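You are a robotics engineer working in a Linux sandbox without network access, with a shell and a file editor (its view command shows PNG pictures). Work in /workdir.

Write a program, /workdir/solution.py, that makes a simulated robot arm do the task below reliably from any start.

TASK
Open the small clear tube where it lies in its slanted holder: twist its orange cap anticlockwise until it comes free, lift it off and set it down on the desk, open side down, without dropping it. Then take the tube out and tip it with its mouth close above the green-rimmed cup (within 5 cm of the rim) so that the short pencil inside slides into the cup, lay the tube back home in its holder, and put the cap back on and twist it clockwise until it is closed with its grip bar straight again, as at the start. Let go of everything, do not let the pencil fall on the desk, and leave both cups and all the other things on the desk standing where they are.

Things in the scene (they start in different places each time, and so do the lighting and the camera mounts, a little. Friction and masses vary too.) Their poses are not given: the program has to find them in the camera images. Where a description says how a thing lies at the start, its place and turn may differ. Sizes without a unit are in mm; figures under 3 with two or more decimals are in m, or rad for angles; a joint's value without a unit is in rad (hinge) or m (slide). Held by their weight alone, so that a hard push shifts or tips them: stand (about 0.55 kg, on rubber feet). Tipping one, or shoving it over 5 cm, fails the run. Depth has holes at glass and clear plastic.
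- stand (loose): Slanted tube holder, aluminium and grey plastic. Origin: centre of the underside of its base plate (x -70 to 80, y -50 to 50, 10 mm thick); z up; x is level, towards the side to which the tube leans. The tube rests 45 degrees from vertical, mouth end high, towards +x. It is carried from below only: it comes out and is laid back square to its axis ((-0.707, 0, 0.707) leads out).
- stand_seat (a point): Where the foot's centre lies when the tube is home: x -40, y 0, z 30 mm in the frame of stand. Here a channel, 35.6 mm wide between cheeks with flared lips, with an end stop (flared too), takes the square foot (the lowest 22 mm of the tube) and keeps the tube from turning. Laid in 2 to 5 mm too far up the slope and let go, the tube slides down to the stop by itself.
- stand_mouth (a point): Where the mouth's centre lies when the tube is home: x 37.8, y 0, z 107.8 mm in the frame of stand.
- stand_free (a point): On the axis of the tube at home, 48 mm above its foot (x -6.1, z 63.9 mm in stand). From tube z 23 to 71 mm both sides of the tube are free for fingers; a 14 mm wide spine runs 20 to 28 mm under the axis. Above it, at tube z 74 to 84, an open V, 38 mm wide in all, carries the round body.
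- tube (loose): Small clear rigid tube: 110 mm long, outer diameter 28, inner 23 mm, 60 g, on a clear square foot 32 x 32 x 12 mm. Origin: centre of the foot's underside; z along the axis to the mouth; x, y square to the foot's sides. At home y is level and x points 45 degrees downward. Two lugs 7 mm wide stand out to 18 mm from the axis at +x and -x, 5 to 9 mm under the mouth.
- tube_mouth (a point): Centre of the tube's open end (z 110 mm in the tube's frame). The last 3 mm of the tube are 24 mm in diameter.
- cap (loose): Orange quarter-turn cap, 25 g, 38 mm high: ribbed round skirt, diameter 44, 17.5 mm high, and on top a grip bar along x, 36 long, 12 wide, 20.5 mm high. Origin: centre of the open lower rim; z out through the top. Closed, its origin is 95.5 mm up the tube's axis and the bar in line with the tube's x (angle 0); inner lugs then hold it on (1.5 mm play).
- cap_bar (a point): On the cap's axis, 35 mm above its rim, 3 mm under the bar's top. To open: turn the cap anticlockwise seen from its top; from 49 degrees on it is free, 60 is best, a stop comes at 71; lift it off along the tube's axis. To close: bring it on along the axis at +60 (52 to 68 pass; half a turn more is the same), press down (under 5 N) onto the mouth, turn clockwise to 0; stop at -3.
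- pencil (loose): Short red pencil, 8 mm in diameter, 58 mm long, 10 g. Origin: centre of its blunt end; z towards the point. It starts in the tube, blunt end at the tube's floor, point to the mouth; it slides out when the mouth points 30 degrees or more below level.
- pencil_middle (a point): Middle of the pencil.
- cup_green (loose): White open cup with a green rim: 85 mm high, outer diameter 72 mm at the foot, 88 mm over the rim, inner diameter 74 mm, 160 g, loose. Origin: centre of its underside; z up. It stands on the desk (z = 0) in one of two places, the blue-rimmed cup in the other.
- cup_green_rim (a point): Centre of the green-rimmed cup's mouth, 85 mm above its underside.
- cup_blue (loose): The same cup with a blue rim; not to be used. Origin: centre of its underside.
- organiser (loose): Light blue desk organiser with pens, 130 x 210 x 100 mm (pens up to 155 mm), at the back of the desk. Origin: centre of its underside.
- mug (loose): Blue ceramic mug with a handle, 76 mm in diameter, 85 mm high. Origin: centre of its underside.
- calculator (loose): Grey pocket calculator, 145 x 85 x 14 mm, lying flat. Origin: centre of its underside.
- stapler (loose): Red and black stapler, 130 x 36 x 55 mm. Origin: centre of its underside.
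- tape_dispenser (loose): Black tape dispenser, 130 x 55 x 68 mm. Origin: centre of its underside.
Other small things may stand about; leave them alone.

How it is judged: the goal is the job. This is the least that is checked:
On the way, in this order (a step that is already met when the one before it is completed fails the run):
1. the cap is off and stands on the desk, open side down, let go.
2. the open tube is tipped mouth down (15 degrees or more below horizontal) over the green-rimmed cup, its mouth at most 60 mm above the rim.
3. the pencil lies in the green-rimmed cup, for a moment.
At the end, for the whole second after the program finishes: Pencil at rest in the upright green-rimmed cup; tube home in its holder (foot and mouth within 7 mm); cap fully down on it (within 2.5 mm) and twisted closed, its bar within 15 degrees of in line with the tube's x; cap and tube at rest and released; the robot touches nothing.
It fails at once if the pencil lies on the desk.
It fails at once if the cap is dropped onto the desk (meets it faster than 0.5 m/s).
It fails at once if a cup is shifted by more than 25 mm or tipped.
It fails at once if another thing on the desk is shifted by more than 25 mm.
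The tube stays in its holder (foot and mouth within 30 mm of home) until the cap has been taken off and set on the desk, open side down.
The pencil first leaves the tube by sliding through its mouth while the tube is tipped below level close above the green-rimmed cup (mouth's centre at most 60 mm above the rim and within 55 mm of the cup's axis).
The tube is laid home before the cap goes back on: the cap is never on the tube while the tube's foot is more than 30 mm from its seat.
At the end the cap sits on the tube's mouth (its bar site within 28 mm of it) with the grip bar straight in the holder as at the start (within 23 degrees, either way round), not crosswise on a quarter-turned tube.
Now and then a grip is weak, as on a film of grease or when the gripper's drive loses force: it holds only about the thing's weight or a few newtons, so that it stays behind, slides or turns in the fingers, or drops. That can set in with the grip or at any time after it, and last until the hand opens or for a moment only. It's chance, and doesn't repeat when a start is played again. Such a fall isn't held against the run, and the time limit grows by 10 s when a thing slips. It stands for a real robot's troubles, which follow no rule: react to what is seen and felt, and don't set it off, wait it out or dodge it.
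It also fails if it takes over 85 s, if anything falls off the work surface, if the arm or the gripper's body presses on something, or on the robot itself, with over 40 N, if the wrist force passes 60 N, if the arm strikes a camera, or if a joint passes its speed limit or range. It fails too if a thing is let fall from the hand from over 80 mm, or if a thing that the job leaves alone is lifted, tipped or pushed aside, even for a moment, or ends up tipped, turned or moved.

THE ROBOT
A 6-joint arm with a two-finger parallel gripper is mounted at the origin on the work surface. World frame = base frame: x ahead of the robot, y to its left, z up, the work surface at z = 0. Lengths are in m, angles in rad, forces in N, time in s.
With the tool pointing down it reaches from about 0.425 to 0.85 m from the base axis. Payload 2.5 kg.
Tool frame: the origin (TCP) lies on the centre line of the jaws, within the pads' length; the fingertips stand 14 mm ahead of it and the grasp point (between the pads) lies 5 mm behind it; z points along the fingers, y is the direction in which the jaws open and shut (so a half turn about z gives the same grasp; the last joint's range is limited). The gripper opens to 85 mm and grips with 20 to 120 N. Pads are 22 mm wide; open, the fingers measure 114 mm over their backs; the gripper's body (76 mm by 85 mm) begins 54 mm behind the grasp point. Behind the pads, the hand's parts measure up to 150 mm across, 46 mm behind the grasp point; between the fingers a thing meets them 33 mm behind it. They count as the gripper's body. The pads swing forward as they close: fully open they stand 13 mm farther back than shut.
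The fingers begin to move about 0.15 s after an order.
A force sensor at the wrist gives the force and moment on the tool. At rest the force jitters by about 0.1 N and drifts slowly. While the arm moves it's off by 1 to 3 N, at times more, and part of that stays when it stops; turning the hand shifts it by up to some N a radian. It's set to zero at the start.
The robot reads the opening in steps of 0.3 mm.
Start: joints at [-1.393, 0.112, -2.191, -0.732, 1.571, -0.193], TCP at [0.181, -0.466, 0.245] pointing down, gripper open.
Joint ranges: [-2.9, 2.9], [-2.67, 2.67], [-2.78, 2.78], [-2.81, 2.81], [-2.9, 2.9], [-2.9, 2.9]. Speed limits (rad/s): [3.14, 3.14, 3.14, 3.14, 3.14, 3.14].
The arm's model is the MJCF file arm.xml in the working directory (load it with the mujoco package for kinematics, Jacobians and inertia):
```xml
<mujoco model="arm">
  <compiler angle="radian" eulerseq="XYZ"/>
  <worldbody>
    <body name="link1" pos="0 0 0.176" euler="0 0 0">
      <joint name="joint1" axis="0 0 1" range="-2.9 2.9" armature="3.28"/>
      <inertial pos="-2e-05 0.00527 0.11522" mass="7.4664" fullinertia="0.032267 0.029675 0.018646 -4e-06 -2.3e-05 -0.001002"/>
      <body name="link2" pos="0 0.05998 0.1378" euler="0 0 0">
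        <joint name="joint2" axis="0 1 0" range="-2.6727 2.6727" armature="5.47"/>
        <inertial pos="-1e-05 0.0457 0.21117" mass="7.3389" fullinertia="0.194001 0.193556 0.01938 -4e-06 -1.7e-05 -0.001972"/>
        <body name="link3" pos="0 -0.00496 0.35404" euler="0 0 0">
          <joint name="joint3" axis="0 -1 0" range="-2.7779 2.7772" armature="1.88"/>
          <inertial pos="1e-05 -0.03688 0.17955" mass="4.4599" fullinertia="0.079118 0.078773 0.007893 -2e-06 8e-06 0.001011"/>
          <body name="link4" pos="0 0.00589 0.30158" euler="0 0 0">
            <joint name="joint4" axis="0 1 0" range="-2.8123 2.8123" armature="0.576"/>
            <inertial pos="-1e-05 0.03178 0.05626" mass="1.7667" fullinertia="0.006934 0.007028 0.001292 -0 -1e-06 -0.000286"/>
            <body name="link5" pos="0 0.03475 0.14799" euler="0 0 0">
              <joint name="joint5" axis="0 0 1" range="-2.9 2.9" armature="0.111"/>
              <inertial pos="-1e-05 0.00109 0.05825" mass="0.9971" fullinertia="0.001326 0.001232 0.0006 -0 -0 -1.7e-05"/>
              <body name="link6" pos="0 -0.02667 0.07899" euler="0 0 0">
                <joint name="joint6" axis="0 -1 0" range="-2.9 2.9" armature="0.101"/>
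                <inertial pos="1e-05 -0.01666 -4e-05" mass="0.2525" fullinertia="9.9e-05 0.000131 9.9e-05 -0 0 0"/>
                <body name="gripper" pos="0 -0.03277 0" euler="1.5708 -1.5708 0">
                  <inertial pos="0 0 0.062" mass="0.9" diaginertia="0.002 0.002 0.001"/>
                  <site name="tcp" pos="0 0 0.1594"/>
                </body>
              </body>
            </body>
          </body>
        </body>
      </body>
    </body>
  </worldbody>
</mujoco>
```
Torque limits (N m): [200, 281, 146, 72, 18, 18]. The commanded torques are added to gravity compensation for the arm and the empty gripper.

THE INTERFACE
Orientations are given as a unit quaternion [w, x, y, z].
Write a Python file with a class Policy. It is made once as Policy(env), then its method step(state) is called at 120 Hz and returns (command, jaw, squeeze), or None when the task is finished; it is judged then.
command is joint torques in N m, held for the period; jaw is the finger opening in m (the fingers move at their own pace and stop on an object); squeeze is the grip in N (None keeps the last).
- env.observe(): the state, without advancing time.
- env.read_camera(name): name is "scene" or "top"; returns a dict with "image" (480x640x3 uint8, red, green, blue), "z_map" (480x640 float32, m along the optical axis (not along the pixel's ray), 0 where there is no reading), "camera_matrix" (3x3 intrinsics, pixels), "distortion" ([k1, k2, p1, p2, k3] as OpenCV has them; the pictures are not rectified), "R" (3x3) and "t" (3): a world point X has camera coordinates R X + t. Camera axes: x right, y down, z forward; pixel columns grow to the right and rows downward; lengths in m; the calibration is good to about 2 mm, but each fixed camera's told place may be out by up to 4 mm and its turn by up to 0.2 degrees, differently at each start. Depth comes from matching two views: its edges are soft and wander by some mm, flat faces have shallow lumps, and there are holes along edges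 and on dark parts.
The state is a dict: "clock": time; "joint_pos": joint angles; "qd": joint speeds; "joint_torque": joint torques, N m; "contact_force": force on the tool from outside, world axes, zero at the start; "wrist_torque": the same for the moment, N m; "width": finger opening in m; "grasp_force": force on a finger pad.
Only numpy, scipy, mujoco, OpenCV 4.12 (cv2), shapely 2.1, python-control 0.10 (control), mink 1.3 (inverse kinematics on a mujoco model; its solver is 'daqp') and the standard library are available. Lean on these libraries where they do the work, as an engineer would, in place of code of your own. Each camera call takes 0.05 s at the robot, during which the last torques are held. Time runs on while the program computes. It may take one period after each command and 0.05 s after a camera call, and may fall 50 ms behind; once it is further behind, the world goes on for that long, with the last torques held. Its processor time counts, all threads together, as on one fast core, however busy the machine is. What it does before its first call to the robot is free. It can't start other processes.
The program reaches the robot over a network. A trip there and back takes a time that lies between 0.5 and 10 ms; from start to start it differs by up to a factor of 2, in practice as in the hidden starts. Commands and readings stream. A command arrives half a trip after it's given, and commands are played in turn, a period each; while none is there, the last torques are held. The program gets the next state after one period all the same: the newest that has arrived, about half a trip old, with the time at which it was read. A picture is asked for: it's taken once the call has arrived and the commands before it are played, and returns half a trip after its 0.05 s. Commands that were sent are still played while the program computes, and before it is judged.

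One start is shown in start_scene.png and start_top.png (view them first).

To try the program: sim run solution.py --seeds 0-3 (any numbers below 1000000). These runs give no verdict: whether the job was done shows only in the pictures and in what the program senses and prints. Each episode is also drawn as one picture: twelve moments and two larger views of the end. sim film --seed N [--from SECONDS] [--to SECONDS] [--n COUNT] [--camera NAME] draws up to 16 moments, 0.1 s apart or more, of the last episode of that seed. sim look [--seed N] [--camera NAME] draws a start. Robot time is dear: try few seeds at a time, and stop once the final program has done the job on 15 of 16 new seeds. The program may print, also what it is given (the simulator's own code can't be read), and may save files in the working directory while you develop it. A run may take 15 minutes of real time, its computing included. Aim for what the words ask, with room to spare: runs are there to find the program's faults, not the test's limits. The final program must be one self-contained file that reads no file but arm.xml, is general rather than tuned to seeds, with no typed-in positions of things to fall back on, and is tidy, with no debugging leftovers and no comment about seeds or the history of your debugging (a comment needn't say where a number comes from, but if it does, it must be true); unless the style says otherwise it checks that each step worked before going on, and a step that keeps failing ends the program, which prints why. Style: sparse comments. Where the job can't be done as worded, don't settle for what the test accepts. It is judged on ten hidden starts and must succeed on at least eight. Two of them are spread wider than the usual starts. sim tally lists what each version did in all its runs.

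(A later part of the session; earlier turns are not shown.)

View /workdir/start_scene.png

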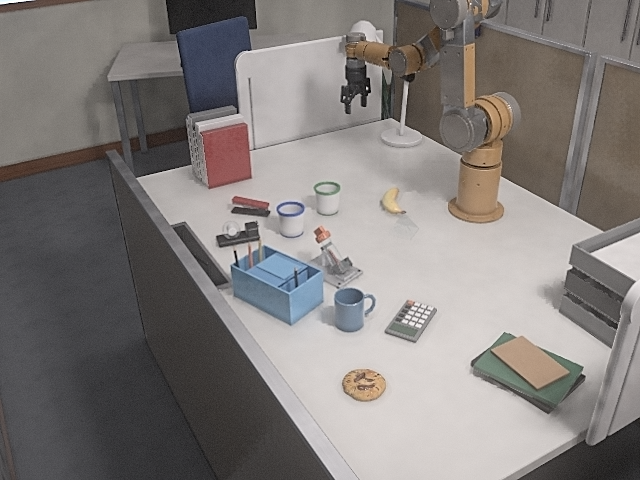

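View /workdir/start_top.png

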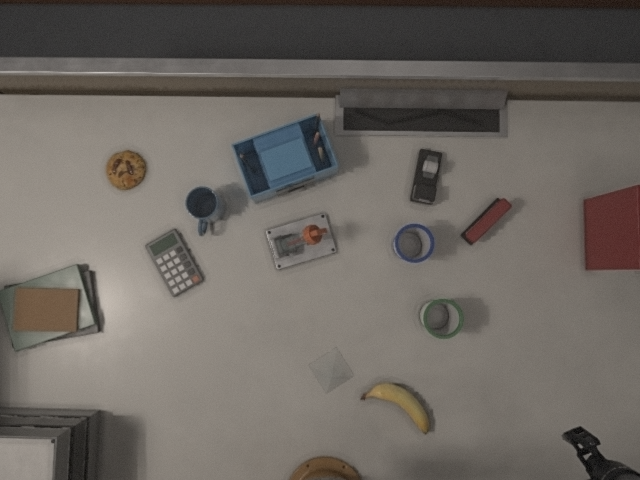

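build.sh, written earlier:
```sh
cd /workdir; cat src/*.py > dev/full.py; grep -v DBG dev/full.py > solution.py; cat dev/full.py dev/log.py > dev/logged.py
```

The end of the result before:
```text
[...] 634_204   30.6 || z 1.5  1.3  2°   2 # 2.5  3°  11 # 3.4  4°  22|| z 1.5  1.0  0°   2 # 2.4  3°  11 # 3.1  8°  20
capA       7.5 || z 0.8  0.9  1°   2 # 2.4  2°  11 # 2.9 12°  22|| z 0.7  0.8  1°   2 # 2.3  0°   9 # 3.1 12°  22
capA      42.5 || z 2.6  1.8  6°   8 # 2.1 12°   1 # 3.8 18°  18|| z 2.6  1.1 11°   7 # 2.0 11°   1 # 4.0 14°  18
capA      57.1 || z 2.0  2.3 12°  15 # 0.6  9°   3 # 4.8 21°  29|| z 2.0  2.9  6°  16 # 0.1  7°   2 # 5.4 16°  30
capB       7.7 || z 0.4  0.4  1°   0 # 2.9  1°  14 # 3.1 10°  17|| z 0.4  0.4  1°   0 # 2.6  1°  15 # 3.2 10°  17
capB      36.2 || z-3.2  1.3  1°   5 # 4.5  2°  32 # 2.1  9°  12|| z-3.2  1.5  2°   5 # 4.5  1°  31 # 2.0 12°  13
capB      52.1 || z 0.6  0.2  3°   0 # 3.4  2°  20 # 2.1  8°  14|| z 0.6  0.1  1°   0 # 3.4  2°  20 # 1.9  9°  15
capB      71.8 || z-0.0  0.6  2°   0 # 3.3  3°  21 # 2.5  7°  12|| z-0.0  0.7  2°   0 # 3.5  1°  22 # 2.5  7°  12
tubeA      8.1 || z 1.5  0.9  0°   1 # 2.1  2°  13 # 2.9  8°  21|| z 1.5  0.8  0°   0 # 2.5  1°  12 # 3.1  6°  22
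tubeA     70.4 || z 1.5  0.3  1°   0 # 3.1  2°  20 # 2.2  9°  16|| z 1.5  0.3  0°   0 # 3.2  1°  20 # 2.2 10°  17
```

```bash
cd /workdir && python - <<'E'
import sys;sys.path.insert(0,'dev');from ed import edit
edit('b_vision.py',
("""        ours = np.zeros((480, 640), np.uint8)
        extent = apply(tube, box(0.028, 0.028, -0.008, 0.142))
        cv2.fillConvexPoly(ours, cv2.convexHull(view.project(extent).astype(np.int32)), 1)
""","""        ours = view.silhouette(apply(tube, box(0.028, 0.028, -0.008, 0.142)))
"""),
("""    def rays(self, pixels):
""","""    def silhouette(self, points):
        hull = cv2.convexHull(self.project(points).round().astype(np.int32))
        return cv2.fillConvexPoly(np.zeros(self.depth.shape, np.uint8), hull, 1)

    def rays(self, pixels):
"""),
("""def tube_outline(views, pose):
""","""def held_cap_outline(views, pose, hand):
    \"\"\"As cap_outline, but what the fingers cover does not count against the cap.\"\"\"
    def evidence(view, point):
        seen, fingers = view.cap_evidence(point), view.silhouette(apply(hand, box(0.012, 0.015, -0.04, 0.014)))
        return np.where(fingers, np.maximum(seen, 0), seen)
    return Outline(CAP_PARTS, CAP_MIDDLE, views, evidence, (pose @ CAP_MIDDLE)[:3, 3])


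def tube_outline(views, pose):
"""))
s=open('src/e_task.py').read()
a=s.index("        outline = cap_outline((yield from self.look()), cap)\n");b=s.index('        self.say(f"the cap has moved in the fingers')
s=s[:a]+'''        outline = held_cap_outline((yield from self.look()), cap, self.hand)
        self.check_load()
        slid, pose = (outline.fit(cap, free)[0] for free in ("z", "xzY"))
        aside, angle = deviation(pose, slid, CAP_MIDDLE)
        self.say(f"DBG held cap z {(inv(cap) @ slid)[2, 3]*1e3:.1f} aside {aside*1e3:.1f} {angle/DEG:.1f} {outline.against(slid)-outline.against(pose):.0f}")
        if (aside < 0.0022 and angle < 7 * DEG) or outline.against(slid) < outline.against(pose) + 10:
            if (inv(cap) @ slid)[2, 3] > -0.0025:
                return grip
            pose = slid
        elif angle < 7 * DEG:
            pose = outline.fit(cap, "xz")[0]
        distance, angle = deviation(pose, cap, CAP_MIDDLE)
'''+s[b:]
open('src/e_task.py','w').write(s)
edit('e_task.py',
("""        yield from self.line(self.on_cap(self.cap_grip, CAP_FREE, self.cap_lift), speed=0.07)
        if (yield from self.seen_cap_grip(self.cap_grip)) is not self.cap_grip or self.weak:
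            yield from self.probe(-self.home[:3, 2], self.cap_lift, speed=0.025)
            raise Setback("the cap is not held well enough to be carried")
""","""        lifted = self.on_cap(self.cap_grip, CAP_FREE, self.cap_lift)
        yield from self.line(lifted, speed=0.07)
        if (yield from self.seen_cap_grip(self.cap_grip)) is not self.cap_grip or self.weak:
            short = self.cap_lift - (yield from self.probe(-self.home[:3, 2], self.cap_lift, speed=0.025))
            if short > 0.0015 or self.weak:
                raise Setback("the cap is not held well enough to be carried")
            self.say("the cap still fits the mouth, so the grip is good")
            yield from self.line(lifted, speed=0.07)
"""))
E
sh build.sh; python -m pyflakes solution.py; awk 'length>120{print FILENAME":"FNR": "length}' solution.py
cat > dev/alarm.py <<'E'

_Q = Policy
class Policy(_Q):
    once = True
    def seen_cap_grip(s, grip):
        g = yield from super().seen_cap_grip(grip)
        if s.once: s.once = False; s.say('STAGE false alarm'); return g.copy()
        return g
E
cat dev/full.py dev/alarm.py dev/log.py > dev/staged_alarm.py; sim run dev/staged_alarm.py --seeds 306 | cut -c1-150;python dev/scan.py 558_38
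```

```text
seed 306: ran (39.58 s, 0.05 s of it while the program computed)
  peaks (forces smoothed over 0.04 s; joint_speed as a share of its limit): {'wrist_N': 3.47, 'joint_speed': 0.73}
  printed:
      0.0 s  holder at [0.559 0.038], -67 degrees; green cup at [ 0.648 -0.12 ]
    log 558_38
      5.3 s  DBG touch 1.6 -1.0 pitch 0.00 0.00 0.028
      7.4 s  DBG held cap z -1.0 aside 0.1 0.1 0
      7.4 s  STAGE false alarm
      9.0 s  the cap still fits the mouth, so the grip is good
     13.4 s  DBG cap down -0.3
     15.5 s  DBG cap 1.4 1.7 [0.76 0.48] 3
     15.5 s  DBG tube 0.9 0.7 [0.89 0.69] 2
     15.5 s  the cap stands on the desk
     17.6 s  DBG tube side -0.6
     18.8 s  DBG held tube 0.9 0.0 [0.78 0.65] 1 1
     20.3 s  DBG held tube 1.1 0.8 [0.28 0.38] 2 3
     25.1 s  DBG held tube 1.1 0.9 [0.79 0.65] 4 1
     27.1 s  DBG tube short 0.3
     28.1 s  DBG tube 1.0 1.2 [0.9  0.72] 4
     28.3 s  DBG pencil 0.0418 -0.0004 cup 0.058 False
     28.3 s  the pencil is in the cup and the tube is home
     33.7 s  DBG held cap z -1.5 aside 1.1 0.5 3
     35.5 s  DBG cap on 0.5
     38.0 s  DBG cap 0.6 1.6 [0.55 0.68] 3
     38.0 s  the cap is closed
seed 306 drawn, picture: /workdir/pics/film_56_306.png
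1 run
558_38 knocks [] open-finger touches [] weak []
```

```bash
cd /workdir && python - <<'E'
exec(open('dev/rd.py').read().split("if __name__")[0])
import glob,os
L=collections.defaultdict(list)
for f in sorted(glob.glob('data/r_*.pkl')):
    n=os.path.basename(f)[2:-4]
    if not n[0].isdigit():continue
    for t,m in load(n)['said']:
        w=m.split()
        if w[0]=='DBG':
            k=' '.join(w[1:3]) if w[2].isalpha() else w[1]
            L[k].append(f'{n}@{t:.0f}: '+m[4+len(k):])
for k in('tube','cap','held tube','pencil','cap on','tube short'):
    print('==',k);print('  ;'.join(L[k]))
E
```

```text
== tube
400_259@17:  2.1 0.6 [0.9  0.53] 6  ;400_259@31:  1.7 0.5 [0.9  0.52] 4  ;400_259@50:  3.8 0.2 [0.57 0.68] 7  ;407_248@29:  0.1 0.4 [0.9  0.66] 0  ;407_248@40:  1.7 0.6 [0.55 0.48] 6  ;409_144@13:  0.3 0.6 [0.91 0.56] 3  ;409_144@26:  0.8 1.1 [0.91 0.57] 4  ;416_224@13:  0.8 0.6 [0.88 0.65] 4  ;416_224@26:  0.5 0.6 [0.88 0.67] 2  ;429_156@14:  0.8 0.8 [0.91 0.7 ] 6  ;429_156@20:  15.8 40.9 [-0.87 -0.26] 362  ;429_156@22:  23.7 41.0 [-0.97 -0.21] 440  ;429_156@38:  1.1 1.1 [0.91 0.76] 9  ;437_151@18:  1.4 0.3 [0.89 0.43] 3  ;437_151@32:  3.8 0.4 [0.89 0.45] 6  ;442_101@13:  2.5 0.6 [0.89 0.57] 6  ;442_101@32:  2.6 0.4 [0.9  0.83] 9  ;442_31@13:  2.9 0.4 [0.9  0.42] 8  ;442_31@26:  1.0 0.7 [0.89 0.45] 8  ;462_158@13:  1.6 0.7 [0.88 0.53] 5  ;462_158@26:  1.8 0.5 [0.88 0.53] 6  ;497_187@15:  1.4 0.5 [0.76 0.38] 3  ;497_187@31:  1.6 0.3 [0.76 0.41] 3  ;497_187@42:  4.4 0.5 [0.58 0.72] 18  ;504_249@15:  1.7 0.6 [0.89 0.58] 7  ;504_249@23:  9.9 35.1 [-0.98 -0.79] 282  ;504_249@25:  12.6 34.3 [-1.   -0.74] 319  ;504_249@37:  1.7 0.8 [0.89 0.56] 8  ;504_249@60:  1.2 0.8 [0.9  0.58] 8  ;504_249@75:  8.8 0.2 [0.54 0.7 ] 27  ;504_249@77:  6.9 1.2 [0.55 0.71] 22  ;504_249@78:  8.9 1.5 [0.56 0.71] 23  ;504_249@80:  5.2 0.2 [0.55 0.71] 15  ;506_207@14:  1.4 0.8 [0.85 0.36] 3  ;506_207@28:  0.5 0.7 [0.84 0.39] 3  ;521_92@10:  2.2 1.3 [0.58 0.71] 7  ;521_92@19:  0.3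 0.5 [0.9  0.54] 2  ;521_92@31:  0.8 0.4 [0.92 0.51] 3  ;525_224@13:  1.1 0.3 [0.89 0.62] 4  ;525_224@27:  1.2 0.2 [0.89 0.61] 5  ;547_13@15:  3.2 0.7 [0.9  0.84] 11  ;547_13@29:  2.5 0.2 [0.9  0.39] 10  ;550_58@13:  1.4 1.2 [0.89 0.56] 6  ;558_38@16:  0.9 0.7 [0.89 0.69] 2  ;558_38@28:  1.0 1.2 [0.9  0.72] 4  ;561_12@13:  0.9 1.4 [0.91 0.44] 12  ;561_12@26:  1.8 1.0 [0.91 0.43] 6  ;564_99@14:  1.3 1.3 [0.9  0.36] 8  ;564_99@32:  2.2 0.5 [0.9  0.89] 8  ;579_195@15:  2.4 0.2 [0.9  0.59] 14  ;579_195@28:  2.6 0.5 [0.89 0.57] 9  ;579_195@40:  2.8 0.2 [0.89 0.84] 12  ;579_195@42:  2.8 0.4 [0.89 0.85] 11  ;579_195@61:  3.1 0.3 [0.89 0.85] 11  ;579_195@62:  2.7 0.3 [0.89 0.85] 8  ;579_195@76:  3.3 0.4 [0.57 0.73] 8  ;586_200@13:  0.7 0.3 [0.89 0.73] 3  ;586_200@26:  0.6 0.5 [0.9  0.73] 4  ;597_13@13:  1.7 1.1 [0.89 0.39] 10  ;597_13@25:  1.3 0.9 [0.89 0.42] 7  ;634_204@13:  0.3 0.4 [0.89 0.66] 1  ;634_204@26:  0.3 0.6 [0.89 0.67] 3
== cap
400_259@17:  0.9 0.7 [0.76 0.67] 2  ;400_259@47:  1.4 3.8 [0.32 0.59] 7  ;400_259@50:  1.1 2.9 [0.6 0.6] 3  ;407_248@40:  0.3 0.0 [0.6 0.6] 1  ;409_144@13:  1.0 0.9 [0.76 0.66] 2  ;409_144@36:  1.3 0.4 [0.65 0.64] 5  ;416_224@13:  1.2 2.9 [0.72 0.46] 4  ;416_224@35:  1.4 2.4 [0.54 0.66] 2  ;429_156@14:  0.9 2.9 [0.73 0.67] 3  ;429_156@22:  1.2 4.0 [0.74 0.67] 4  ;429_156@54:  1.9 6.6 [0.61 0.65] 8  ;437_151@18:  1.5 1.3 [0.74 0.63] 7  ;437_151@52:  1.9 5.7 [0.18 0.45] 8  ;437_151@54:  1.0 1.9 [0.64 0.53] 3  ;442_101@13:  1.2 0.5 [0.77 0.73] 4  ;442_101@52:  2.0 3.9 [0.64 0.7 ] 4  ;442_31@13:  1.2 0.3 [0.77 0.68] 4  ;442_31@36:  1.4 4.1 [0.63 0.65] 3  ;462_158@13:  1.6 4.3 [0.78 0.59] 4  ;462_158@36:  0.8 6.3 [0.67 0.6 ] 4  ;497_187@15:  1.1 1.0 [0.72 0.5 ] 2  ;497_187@42:  1.6 0.7 [0.6  0.53] 7  ;504_249@15:  1.1 3.8 [0.76 0.72] 1  ;504_249@75:  1.4 1.1 [0.65 0.66] 3  ;504_249@77:  1.3 2.6 [0.66 0.66] 4  ;506_207@14:  1.2 1.5 [0.79 0.58] 6  ;506_207@38:  1.8 3.0 [0.59 0.59] 5  ;521_92@10:  1.9 2.4 [0.7  0.63] 8  ;521_92@19:  1.1 3.4 [0.75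 0.69] 3  ;521_92@40:  1.8 0.6 [0.65 0.69] 4  ;525_224@13:  0.9 3.3 [0.78 0.67] 4  ;525_224@36:  1.3 0.1 [0.59 0.66] 5  ;547_13@15:  1.3 0.6 [0.76 0.6 ] 3  ;547_13@40:  1.0 0.9 [0.6  0.53] 3  ;550_58@13:  1.8 4.0 [0.74 0.41] 7  ;558_38@16:  1.4 1.7 [0.76 0.48] 3  ;558_38@38:  0.6 1.6 [0.55 0.68] 3  ;561_12@13:  1.7 5.9 [0.75 0.  ] 4  ;561_12@36:  1.7 1.4 [0.63 0.62] 6  ;564_99@14:  1.4 0.2 [0.74 0.01] 3  ;564_99@50:  2.7 3.6 [0.64 0.62] 13  ;579_195@15:  1.9 3.7 [0.77 0.48] 5  ;579_195@40:  1.2 0.5 [0.28 0.72] 3  ;579_195@61:  2.9 0.1 [0.39 0.68] 10  ;579_195@76:  1.1 4.1 [0.6  0.66] 5  ;586_200@13:  0.9 1.7 [0.77 0.68] 3  ;586_200@35:  0.6 2.5 [0.59 0.72] 2  ;597_13@13:  0.4 4.1 [ 0.74 -0.18] 2  ;597_13@34:  2.7 4.4 [0.59 0.52] 6  ;634_204@13:  1.2 1.6 [0.77 0.66] 5  ;634_204@35:  0.2 2.5 [0.57 0.68] 2
== held tube
400_259@20:  0.8 1.0 [0.8  0.58] 4  ;400_259@23:  1.0 14.5 [0.57 0.1 ] 37  ;400_259@28:  0.5 0.2 [0.8  0.57] 1  ;407_248@17:  0.1 1.1 [0.84 0.65] 2  ;407_248@20:  1.0 2.0 [0.21 0.74] 2  ;407_248@26:  0.3 0.7 [0.85 0.65] 2  ;409_144@17:  1.2 0.4 [0.8  0.62] 5 2  ;409_144@18:  0.6 1.9 [0.25 0.78] 1 2  ;409_144@23:  0.2 0.8 [0.79 0.6 ] 3 -0  ;416_224@17:  0.4 0.1 [0.82 0.65] 1 0  ;416_224@18:  3.2 3.1 [0.23 0.82] 13 14  ;416_224@23:  0.3 0.2 [0.84 0.66] 1 1  ;429_156@27:  0.9 2.3 [0.45 0.41] 3 2  ;429_156@28:  1.5 0.9 [0.   0.65] 5 4  ;429_156@35:  2.3 0.8 [0.83 0.57] 17 6  ;437_151@22:  0.7 1.6 [0.78 0.33] 3 1  ;437_151@24:  3.3 2.0 [0.06 0.42] 13 10  ;437_151@29:  0.8 2.0 [0.79 0.34] 5 2  ;442_31@16:  1.5 0.7 [0.76 0.35] 2 0  ;442_31@18:  2.2 0.0 [0.   0.57] 10 3  ;442_31@23:  1.7 0.5 [0.77 0.36] 4 2  ;462_158@17:  0.6 0.5 [0.83 0.6 ] 2 -0  ;462_158@19:  0.6 4.1 [0.23 0.74] 10 9  ;462_158@23:  1.2 0.3 [0.83 0.61] 2 1  ;497_187@19:  0.4 1.6 [0.4  0.34] 2  ;497_187@22:  2.4 4.1 [0.22 0.49] 9  ;497_187@28:  0.4 1.0 [0.42 0.29] 1  ;504_249@34:  1.3 0.9 [0.85 0.62] 7 8  ;504_249@48:  1.6 1.0 [0.84 0.58] 8 7  ;504_249@51:  2.0 1.3 [0.16 0.75] 2 1  ;504_249@57:  0.9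 0.6 [0.85 0.6 ] 5 5  ;506_207@18:  0.5 1.9 [0.69 0.31] 3 -1  ;506_207@20:  3.7 0.4 [0.27 0.65] 9 5  ;506_207@25:  0.4 1.1 [0.72 0.28] 2 -1  ;521_92@22:  1.2 0.9 [0.81 0.61] 4 2  ;521_92@24:  1.1 2.5 [0.29 0.76] 4 5  ;521_92@28:  2.0 1.3 [0.85 0.61] 8 4  ;525_224@16:  1.6 0.5 [0.86 0.63] 7 6  ;525_224@19:  4.3 4.8 [0.25 0.69] 3 1  ;525_224@24:  0.9 0.5 [0.88 0.64] 6 4  ;547_13@20:  3.3 0.3 [0.78 0.33] 10 1  ;547_13@22:  1.8 2.9 [0.26 0.65] 2 -1  ;547_13@26:  1.6 0.0 [0.79 0.33] 4 -0  ;558_38@19:  0.9 0.0 [0.78 0.65] 1 1  ;558_38@20:  1.1 0.8 [0.28 0.38] 2 3  ;558_38@25:  1.1 0.9 [0.79 0.65] 4 1  ;561_12@17:  2.6 0.3 [0.78 0.32] 7 1  ;561_12@18:  2.0 1.2 [0.   0.52] 9 5  ;561_12@23:  1.8 5.6 [0.76 0.32] 5 -0  ;579_195@18:  0.9 1.5 [0.84 0.49] 7  ;579_195@20:  0.9 1.3 [0.28 0.74] 1  ;579_195@25:  0.8 0.7 [0.86 0.5 ] 4  ;586_200@16:  0.6 0.9 [0.79 0.65] 4 -0  ;586_200@18:  1.0 0.1 [0.31 0.55] 5 3  ;586_200@23:  0.8 0.5 [0.78 0.62] 6 0  ;597_13@16:  1.9 0.9 [0.74 0.33] 7 4  ;597_13@17:  0.6 1.9 [0.32 0.56] 3 4  ;597_13@22:  3.2 4.7 [0.78 0.33] 6 5  ;634_204@16:  1.1 1.0 [0.79 0.66] 7 2  ;634_204@18:  4.2 2.2 [0.23 0.63] 5 4  ;634_204@23:  0.6 1.0 [0.79 0.67] 4 1
== pencil
400_259@32:  0.0445 -0.0032 cup 0.107 False  ;409_144@26:  0.0481 -0.0017 cup 0.110 False  ;416_224@27:  0.0509 -0.0029 cup 0.115 False  ;429_156@38:  0.0571 -0.0015 cup 0.116 False  ;437_151@32:  0.0312 -0.0025 cup 0.061 False  ;442_31@26:  0.0612 -0.0015 cup 0.133 False  ;462_158@27:  0.0398 -0.0016 cup 0.086 False  ;497_187@28:  0.0028 0.0021 cup 0.124 False  ;504_249@60:  0.0611 -0.0026 cup 0.040 False  ;506_207@28:  0.0481 -0.0013 cup 0.098 False  ;521_92@32:  0.0554 -0.0030 cup 0.113 False  ;525_224@27:  0.0524 -0.0014 cup 0.104 False  ;547_13@30:  0.0497 -0.0019 cup 0.127 False  ;558_38@28:  0.0418 -0.0004 cup 0.058 False  ;561_12@27:  0.0379 -0.0015 cup 0.080 False  ;579_195@25:  0.0183 -0.0017 cup 0.109 False  ;586_200@26:  0.0512 -0.0016 cup 0.110 False  ;597_13@25:  0.0288 -0.0021 cup 0.056 False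  ;634_204@26:  0.0443 -0.0019 cup 0.098 False
== cap on
400_259@39:  11.9  ;400_259@40:  12.1  ;400_259@41:  15.0  ;400_259@43:  0.7  ;407_248@37:  -2.3  ;409_144@34:  0.2  ;416_224@33:  0.1  ;429_156@52:  0.3  ;437_151@41:  10.4  ;437_151@43:  1.4  ;442_101@49:  -0.0  ;442_31@32:  0.9  ;462_158@34:  0.1  ;497_187@40:  0.1  ;504_249@72:  -0.0  ;506_207@35:  0.2  ;521_92@38:  0.1  ;525_224@34:  -0.1  ;547_13@37:  0.2  ;558_38@36:  0.5  ;561_12@34:  0.1  ;564_99@48:  -0.0  ;579_195@54:  4.8  ;579_195@55:  4.8  ;579_195@56:  15.1  ;579_195@57:  4.9  ;579_195@74:  0.2  ;586_200@32:  0.3  ;597_13@32:  0.2  ;634_204@32:  0.3
== tube short
400_259@30:  0.5  ;407_248@28:  0.5  ;409_144@25:  0.5  ;416_224@25:  0.0  ;429_156@37:  2.3  ;437_151@31:  0.5  ;442_31@25:  0.4  ;462_158@25:  0.6  ;497_187@30:  0.5  ;504_249@36:  1.1  ;504_249@59:  0.5  ;506_207@27:  0.5  ;521_92@30:  0.4  ;525_224@26:  0.3  ;547_13@28:  0.5  ;558_38@27:  0.3  ;561_12@25:  0.5  ;579_195@27:  0.6  ;586_200@25:  0.5  ;597_13@24:  0.6  ;634_204@25:  0.6
```

```bash
cd /workdir && md5sum solution.py; sim run solution.py --seeds 400-403 2>&1 | cut -c1-150
```

```text
d211aa3d875de457e3283e3c9fb9ba54  solution.py
seed 400: ran (35.85 s)
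  peaks (forces smoothed over 0.04 s; joint_speed as a share of its limit): {'wrist_N': 3.5, 'joint_speed': 0.73}
  printed:
      0.0 s  holder at [0.497 0.204], -69 degrees; green cup at [ 0.575 -0.281]
     12.4 s  the cap stands on the desk
     25.8 s  the pencil is in the cup and the tube is home
     34.2 s  the cap is closed
seed 401: ran (40.26 s)
  peaks (forces smoothed over 0.04 s; joint_speed as a share of its limit): {'wrist_N': 5.99, 'joint_speed': 0.72}
  printed:
      0.0 s  holder at [0.575 0.233], -63 degrees; green cup at [ 0.4   -0.158]
     14.0 s  the cap stands on the desk
     27.4 s  the pencil is in the cup and the tube is home
     38.6 s  the cap is closed
seed 402: ran (36.79 s)
  peaks (forces smoothed over 0.04 s; joint_speed as a share of its limit): {'wrist_N': 7.07, 'joint_speed': 0.62}
  printed:
      0.0 s  holder at [0.551 0.211], -90 degrees; green cup at [ 0.482 -0.131]
     13.1 s  the cap stands on the desk
     25.9 s  the pencil is in the cup and the tube is home
     35.2 s  the cap is closed
seed 403: ran (44.03 s)
  peaks (forces smoothed over 0.04 s; joint_speed as a share of its limit): {'wrist_N': 4.34, 'joint_speed': 0.61}
  printed:
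      0.0 s  holder at [0.406 0.204], -73 degrees; green cup at [ 0.501 -0.251]
      9.3 s  the cap is not held well enough to be carried
     19.2 s  the cap stands on the desk
     21.5 s  weak grip: gripping again
     33.4 s  the pencil is in the cup and the tube is home
     42.4 s  the cap is closed
seed 400 drawn, picture: /workdir/pics/film_60_400.png
seed 401 drawn, picture: /workdir/pics/film_60_401.png
seed 402 drawn, picture: /workdir/pics/film_60_402.png
seed 403 drawn, picture: /workdir/pics/film_60_403.png
4 run
```

```bash
cd /workdir && sim run solution.py --seeds 404-407 2>&1 | cut -c1-150
```

```text
seed 404: ran (38.26 s)
  peaks (forces smoothed over 0.04 s; joint_speed as a share of its limit): {'wrist_N': 4.18, 'joint_speed': 0.62}
  printed:
      0.0 s  holder at [0.547 0.014], -115 degrees; green cup at [ 0.41  -0.238]
     13.2 s  the cap stands on the desk
     26.7 s  the pencil is in the cup and the tube is home
     36.6 s  the cap is closed
seed 405: ran (37.9 s, 0.09 s of it while the program computed)
  peaks (forces smoothed over 0.04 s; joint_speed as a share of its limit): {'wrist_N': 4.2, 'joint_speed': 0.64}
  printed:
      0.0 s  holder at [0.491 0.018], -99 degrees; green cup at [ 0.673 -0.164]
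     12.6 s  the cap stands on the desk
     23.5 s  the tube has moved in the fingers by 5 mm and 4 degrees
     27.5 s  the pencil is in the cup and the tube is home
     36.3 s  the cap is closed
seed 406: ran (43.1 s, 0.05 s of it while the program computed)
  peaks (forces smoothed over 0.04 s; joint_speed as a share of its limit): {'wrist_N': 4.48, 'joint_speed': 0.73}
  printed:
      0.0 s  holder at [ 0.47  -0.022], -84 degrees; green cup at [ 0.493 -0.202]
     15.9 s  the cap stands on the desk
     29.6 s  the pencil is in the cup and the tube is home
     41.5 s  the cap is closed
seed 407: ran (39.73 s)
  peaks (forces smoothed over 0.04 s; joint_speed as a share of its limit): {'wrist_N': 4.61, 'joint_speed': 0.73}
  printed:
      0.0 s  holder at [0.448 0.137], -80 degrees; green cup at [ 0.418 -0.148]
     13.2 s  the cap stands on the desk
     26.0 s  the pencil is in the cup and the tube is home
     29.4 s  weak grip: putting the cap back
     38.1 s  the cap is closed
seed 404 drawn, picture: /workdir/pics/film_64_404.png
seed 405 drawn, picture: /workdir/pics/film_64_405.png
seed 406 drawn, picture: /workdir/pics/film_64_406.png
seed 407 drawn, picture: /workdir/pics/film_64_407.png
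4 run
```

```bash
cd /workdir && sim run solution.py --seeds 408-411 2>&1 | cut -c1-150
```

```text
seed 408: ran (39.19 s, 0.1 s of it while the program computed)
  peaks (forces smoothed over 0.04 s; joint_speed as a share of its limit): {'wrist_N': 3.58, 'joint_speed': 0.61}
  printed:
      0.0 s  holder at [0.55  0.119], -116 degrees; green cup at [ 0.486 -0.337]
     14.0 s  the cap stands on the desk
     27.8 s  the pencil is in the cup and the tube is home
     37.6 s  the cap is closed
seed 409: ran (36.31 s)
  peaks (forces smoothed over 0.04 s; joint_speed as a share of its limit): {'wrist_N': 3.69, 'joint_speed': 0.73}
  printed:
      0.0 s  holder at [0.401 0.165], -58 degrees; green cup at [ 0.404 -0.282]
     12.4 s  the cap stands on the desk
     25.9 s  the pencil is in the cup and the tube is home
     34.7 s  the cap is closed
seed 410: ran (35.07 s)
  peaks (forces smoothed over 0.04 s; joint_speed as a share of its limit): {'wrist_N': 4.66, 'joint_speed': 0.74}
  printed:
      0.0 s  holder at [0.43  0.083], -83 degrees; green cup at [ 0.514 -0.352]
     11.7 s  the cap stands on the desk
     25.0 s  the pencil is in the cup and the tube is home
     33.4 s  the cap is closed
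seed 411: ran (36.41 s, 0.05 s of it while the program computed)
  peaks (forces smoothed over 0.04 s; joint_speed as a share of its limit): {'wrist_N': 4.36, 'joint_speed': 0.61}
  printed:
      0.0 s  holder at [0.507 0.097], -102 degrees; green cup at [ 0.591 -0.277]
     12.5 s  the cap stands on the desk
     25.5 s  the pencil is in the cup and the tube is home
     34.8 s  the cap is closed
seed 408 drawn, picture: /workdir/pics/film_68_408.png
seed 409 drawn, picture: /workdir/pics/film_68_409.png
seed 410 drawn, picture: /workdir/pics/film_68_410.png
seed 411 drawn, picture: /workdir/pics/film_68_411.png
4 run
```

```bash
cd /workdir && sim run solution.py --seeds 412-415 2>&1 | cut -c1-150; sim tally | tail -6; python - <<'E'
import cv2,glob,numpy as np
T=[]
for s in range(400,416):
    im=cv2.imread(sorted(glob.glob(f'pics/film_*_{s}.png'))[-1])
    t=cv2.resize(im[830:1040,240:510],None,fx=1.75,fy=1.75,interpolation=cv2.INTER_CUBIC);t=cv2.convertScaleAbs(t,alpha=1.3)
    cv2.putText(t,str(s),(5,22),0,.8,(0,255,255),2);T.append(t)
cv2.imwrite('pics/ends.png',np.vstack([np.hstack(T[i:i+4]) for i in range(0,16,4)]))
E
```

View /workdir/pics/ends.png

```text
seed 412: ran (38.29 s, 0.05 s of it while the program computed)
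  peaks (forces smoothed over 0.04 s; joint_speed as a share of its limit): {'wrist_N': 4.47, 'joint_speed': 0.61}
  printed:
      0.0 s  holder at [0.429 0.108], -100 degrees; green cup at [ 0.684 -0.137]
     13.2 s  the cap stands on the desk
     26.7 s  the pencil is in the cup and the tube is home
     36.7 s  the cap is closed
seed 413: ran (37.36 s, 0.05 s of it while the program computed)
  peaks (forces smoothed over 0.04 s; joint_speed as a share of its limit): {'wrist_N': 5.11, 'joint_speed': 0.61}
  printed:
      0.0 s  holder at [0.498 0.167], -98 degrees; green cup at [ 0.485 -0.267]
     13.2 s  the cap stands on the desk
     26.2 s  the pencil is in the cup and the tube is home
     35.8 s  the cap is closed
seed 414: ran (38.0 s)
  peaks (forces smoothed over 0.04 s; joint_speed as a share of its limit): {'wrist_N': 3.44, 'joint_speed': 0.62}
  printed:
      0.0 s  holder at [0.61  0.179], -90 degrees; green cup at [ 0.672 -0.119]
     14.0 s  the cap stands on the desk
     26.4 s  the pencil is in the cup and the tube is home
     36.4 s  the cap is closed
seed 415: ran (39.12 s, 0.05 s of it while the program computed)
  peaks (forces smoothed over 0.04 s; joint_speed as a share of its limit): {'wrist_N': 4.48, 'joint_speed': 0.61}
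  printed:
      0.0 s  holder at [0.408 0.26 ], -79 degrees; green cup at [ 0.545 -0.222]
     14.1 s  the cap stands on the desk
     27.7 s  the pencil is in the cup and the tube is home
     37.5 s  the cap is closed
seed 412 drawn, picture: /workdir/pics/film_72_412.png
seed 413 drawn, picture: /workdir/pics/film_72_413.png
seed 414 drawn, picture: /workdir/pics/film_72_414.png
seed 415 drawn, picture: /workdir/pics/film_72_415.png
4 run
version 20, dev/staged_9.py: 1 runs, on seeds 9; peak wrist force 6 N, highest fall 0 mm, largest shift of a thing to be left alone 0 mm
version 21, dev/staged_8.py: 1 runs, on seeds 8; peak wrist force 5 N, highest fall 34 mm, largest shift of a thing to be left alone 0 mm
version 22, solution.py: 8 runs, on seeds 300-307; peak wrist force 12 N, highest fall 37 mm, largest shift of a thing to be left alone 0 mm
version 23, dev/short.py: 1 runs, on seeds 306; peak wrist force 3 N, highest fall 0 mm, largest shift of a thing to be left alone 0 mm
version 24, dev/staged_alarm.py: 1 runs, on seeds 306; peak wrist force 4 N, highest fall 45 mm, largest shift of a thing to be left alone 0 mm
version 25, solution.py as it stands: 16 runs, on seeds 400-415; peak wrist force 7 N, highest fall 57 mm, largest shift of a thing to be left alone 1 mm
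```

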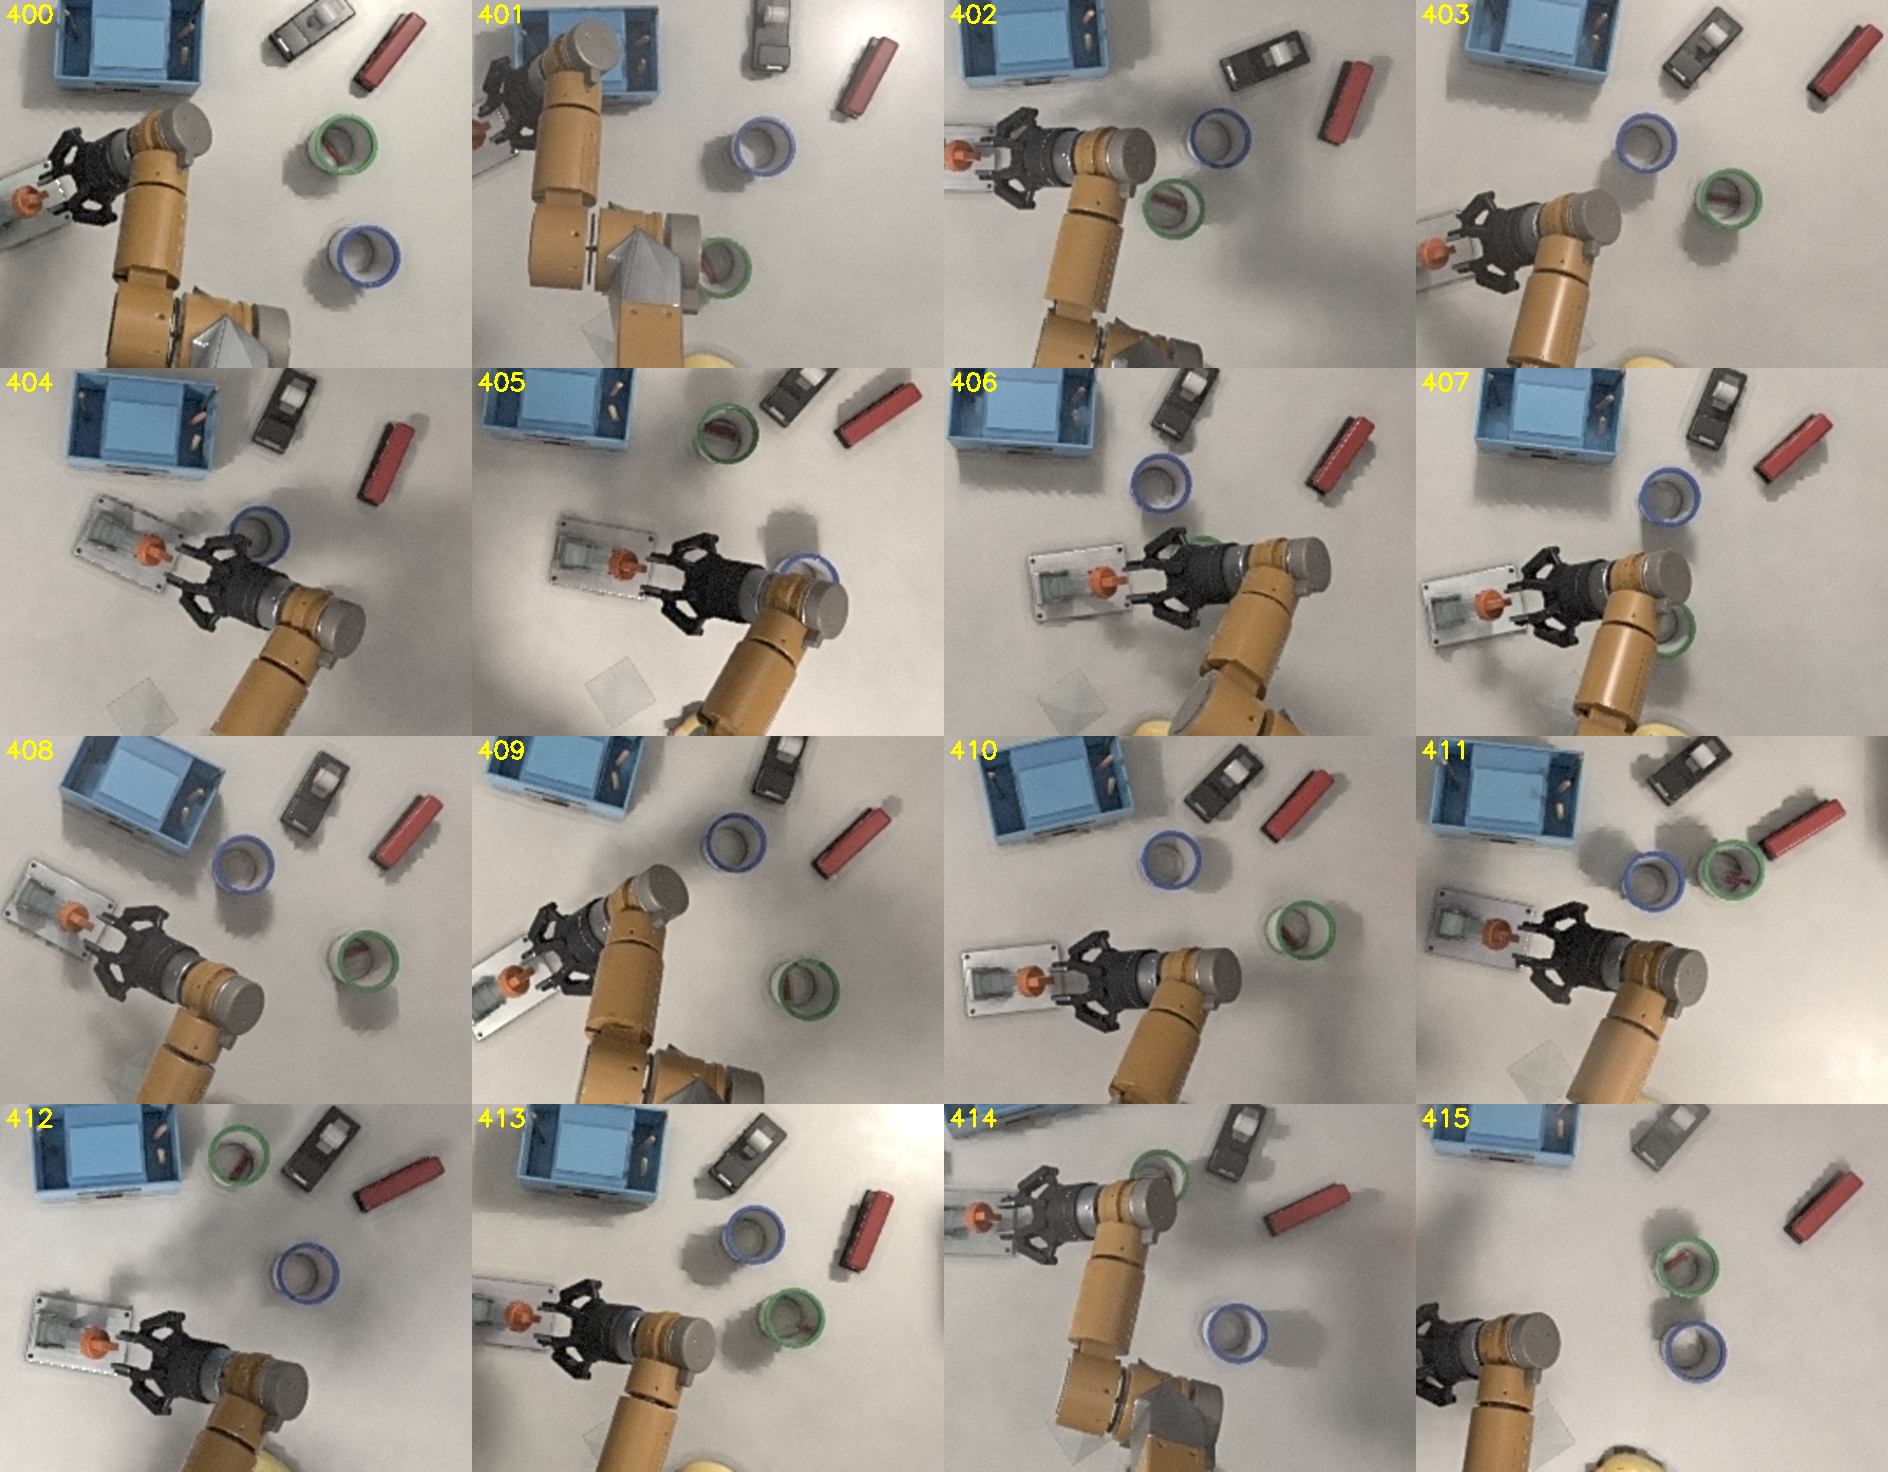

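```bash
cd /workdir && sim --help 2>&1 | head -30; sim tally --help 2>&1 | head; sim film --seed 401 --from 3 --to 40 --n 16 --camera top
```

View /workdir/pics/film_60_401.png

```text
usage: sim [-h] {run,look,film,tally} ...

positional arguments:
  {run,look,film,tally}

options:
  -h, --help            show this help message and exit
usage: sim tally [-h] [program]

positional arguments:
  program

options:
  -h, --help  show this help message and exit
picture: /workdir/pics/part_4_401.png
```

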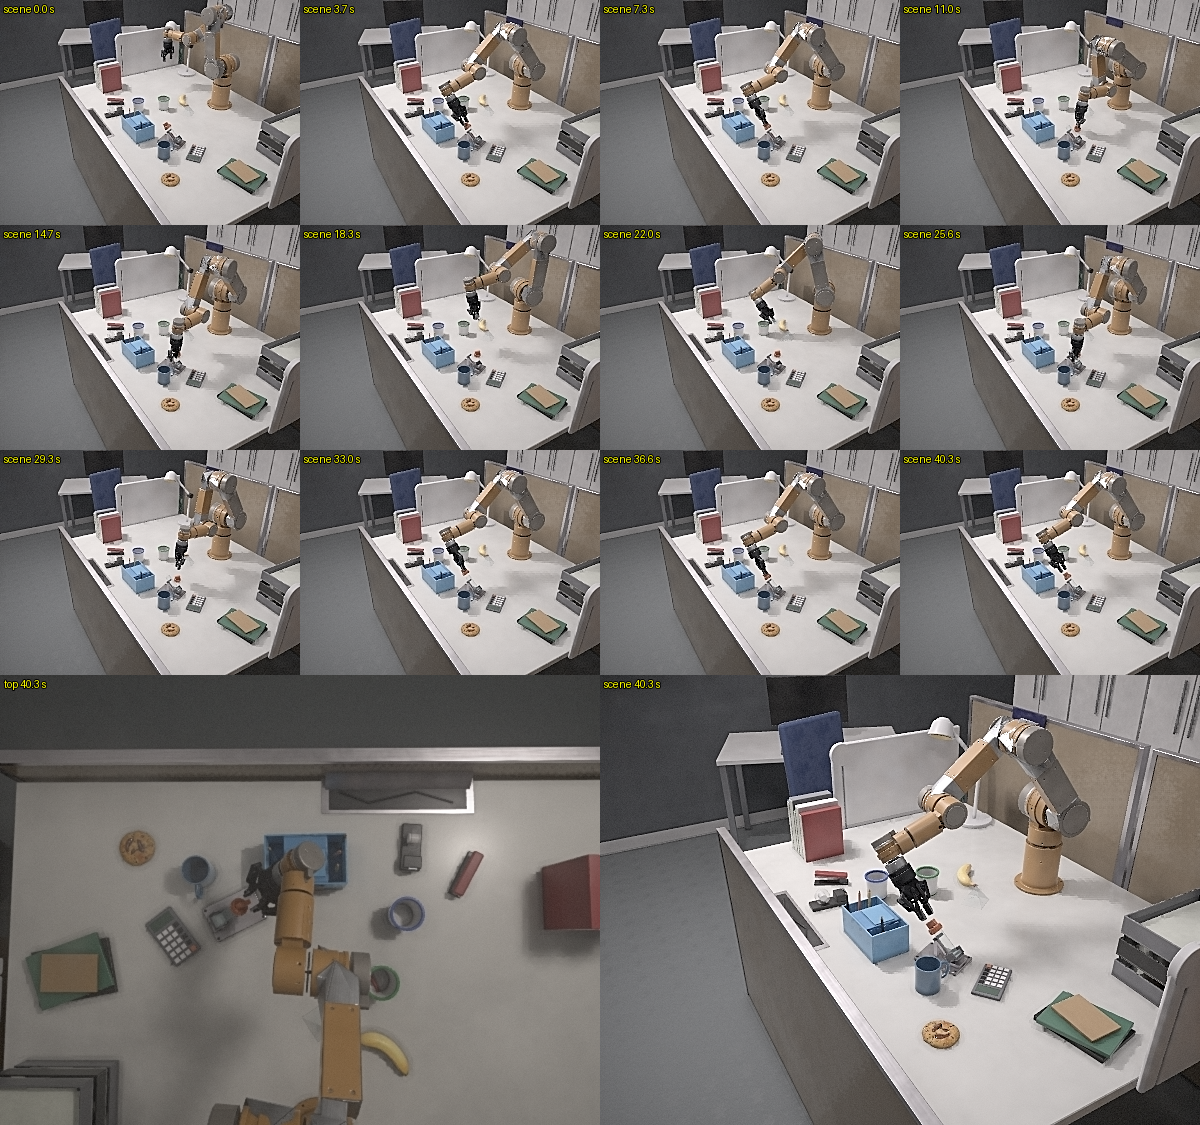

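```bash
cd /workdir && for s in $(seq 400 415); do sim look --seed $s --camera top; done | tail -2; ls -t pics | head -3
```

```text
picture: /workdir/pics/look_166.png
picture: /workdir/pics/look_167.png
look_167.png
look_166.png
look_165.png
```

```bash
cd /workdir && python - <<'E'
import cv2,glob,numpy as np
from scipy.optimize import least_squares
def rim(im,kind):
    b,g,r=cv2.split(im.astype(np.float32));t=b+g+r+30
    m=np.clip(np.minimum(b-r,2*(b-g))/t-.04,0,1) if kind=='b' else np.clip(np.minimum(g-r,g-b)/t-.01,0,1)
    return m
for i,s in enumerate(range(400,416)):
    a=cv2.imread(f'pics/look_{152+i}.png');e=cv2.imread(sorted(glob.glob(f'pics/film_*_{s}.png'))[-1])[675:,:600]
    a=cv2.resize(a,(600,450),interpolation=cv2.INTER_AREA)
    A,E=[np.log(cv2.cvtColor(x,cv2.COLOR_BGR2GRAY).astype(np.float32)+10) for x in(a,e)]
    A,E=[cv2.GaussianBlur(x,(0,0),.8)-cv2.GaussianBlur(x,(0,0),3) for x in(A,E)]
    P=cv2.goodFeaturesToTrack(A,400,.03,7)[:,0];P=P[(P[:,1]>125)&(P[:,1]<420)&(P[:,0]>105)&(P[:,0]<500)]
    u=lambda x:np.clip(128+300*x,0,255).astype(np.uint8)
    Q,ok,err=cv2.calcOpticalFlowPyrLK(u(A),u(E),P,None,winSize=(21,21),maxLevel=0)
    k=(ok[:,0]>0)&(err[:,0]<5);d=(Q-P)[k];d-=np.median(d,0);n=np.linalg.norm(d,axis=1)
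    print(s,k.sum(),[(int(p[0]),int(p[1]),round(float(x),2)) for p,x in zip(P[k],n) if x>.2][:10])
E
```

```text
400 0 []
401 1 []
402 0 []
403 0 []
404 0 []
405 0 []
406 1 []
407 0 []
408 0 []
409 0 []
410 0 []
411 0 []
412 0 []
413 0 []
414 0 []
415 0 []
numpy/_core/fromnumeric.py:3860: RuntimeWarning: Mean of empty slice.
  return _methods._mean(a, axis=axis, dtype=dtype,
numpy/_core/_methods.py:136: RuntimeWarning: invalid value encountered in divide
  ret = um.true_divide(
```

```bash
cd /workdir && python - <<'E'
import cv2,glob,numpy as np
a=cv2.imread('pics/look_153.png');print(a.shape);e=cv2.imread('pics/film_60_401.png')[675:,:600]
cv2.imwrite('pics/b.png',np.hstack([cv2.resize(a,(600,450)),e]))
E
```

View /workdir/pics/b.png

```text
(480, 640, 3)
```

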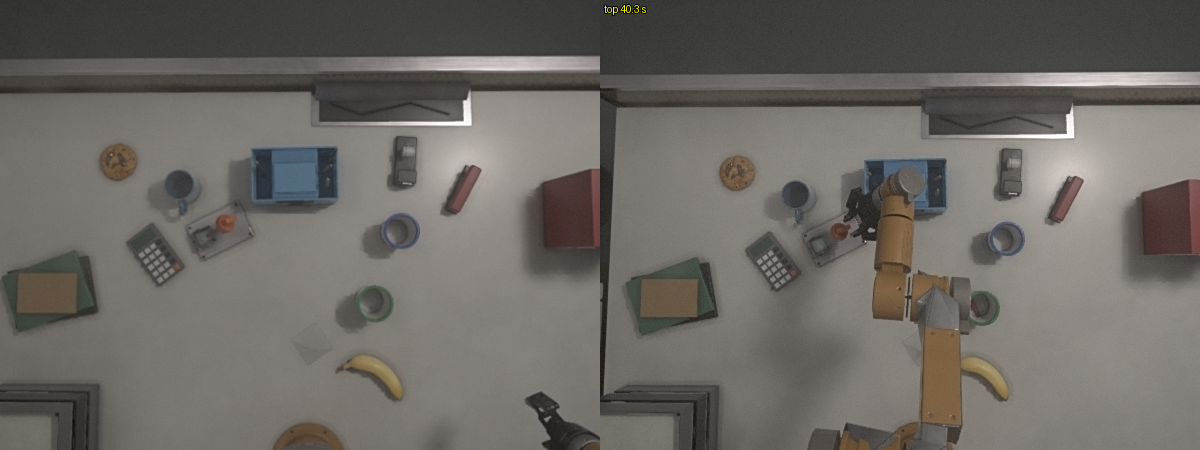

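```bash
cd /workdir && for s in $(seq 400 415); do sim film --seed $s --from 0 --n 2 --camera top >/dev/null; done; python - <<'E'
import cv2,glob,numpy as np
for s in range(400,416):
    im=cv2.imread(sorted(glob.glob(f'pics/part_*_{s}.png'),key=lambda f:int(f.split('_')[1]))[-1]);h,w=im.shape[:2]
    a,e=im[:,:w//2],im[:,w//2:]
    A,E=[np.log(cv2.cvtColor(x,cv2.COLOR_BGR2GRAY).astype(np.float32)+10) for x in(a,e)]
    A,E=[cv2.GaussianBlur(x,(0,0),.8)-cv2.GaussianBlur(x,(0,0),3) for x in(A,E)]
    P=cv2.goodFeaturesToTrack(A,400,.03,7)[:,0];P=P[(P[:,1]>.28*h)&(P[:,1]<.93*h)&(P[:,0]>.09*w)&(P[:,0]<.42*w)]
    u=lambda x:np.clip(128+300*x,0,255).astype(np.uint8)
    Q,ok,err=cv2.calcOpticalFlowPyrLK(u(A),u(E),P,None,winSize=(21,21),maxLevel=0)
    k=(ok[:,0]>0)&(err[:,0]<5);d=(Q-P)[k];n=np.linalg.norm(d,axis=1)
    print(s,im.shape,k.sum(),len(P),[(int(p[0]),int(p[1]),round(float(x),2)) for p,x in zip(P[k],n) if x>.17][:10])
E
```

```text
400 (450, 1200, 3) 60 68 [(305, 206, 0.18)]
401 (450, 1200, 3) 45 60 [(458, 191, 0.19)]
402 (450, 1200, 3) 58 66 [(300, 201, 0.21)]
403 (450, 1200, 3) 48 51 []
404 (450, 1200, 3) 52 60 [(445, 228, 0.19), (455, 232, 0.19)]
405 (450, 1200, 3) 33 53 []
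406 (450, 1200, 3) 72 80 []
407 (450, 1200, 3) 59 66 []
408 (450, 1200, 3) 52 58 [(266, 272, 0.24)]
409 (450, 1200, 3) 59 69 [(244, 325, 0.31), (448, 214, 0.36)]
410 (450, 1200, 3) 76 88 [(256, 311, 0.29), (258, 304, 0.26)]
411 (450, 1200, 3) 55 66 [(250, 203, 0.19)]
412 (450, 1200, 3) 56 70 []
413 (450, 1200, 3) 57 65 []
414 (450, 1200, 3) 57 69 []
415 (450, 1200, 3) 35 42 [(394, 397, 0.29)]
```

```bash
cd /workdir && md5sum solution.py; grep -c -i "dbg\|seed" solution.py; grep -n "from_xml\|open(" solution.py; sim tally | tail -1
```

```text
d211aa3d875de457e3283e3c9fb9ba54  solution.py
0
518:        self.model = mujoco.MjModel.from_xml_path("arm.xml")
version 25, solution.py as it stands: 16 runs, on seeds 400-415; peak wrist force 7 N, highest fall 57 mm, largest shift of a thing to be left alone 1 mm
```

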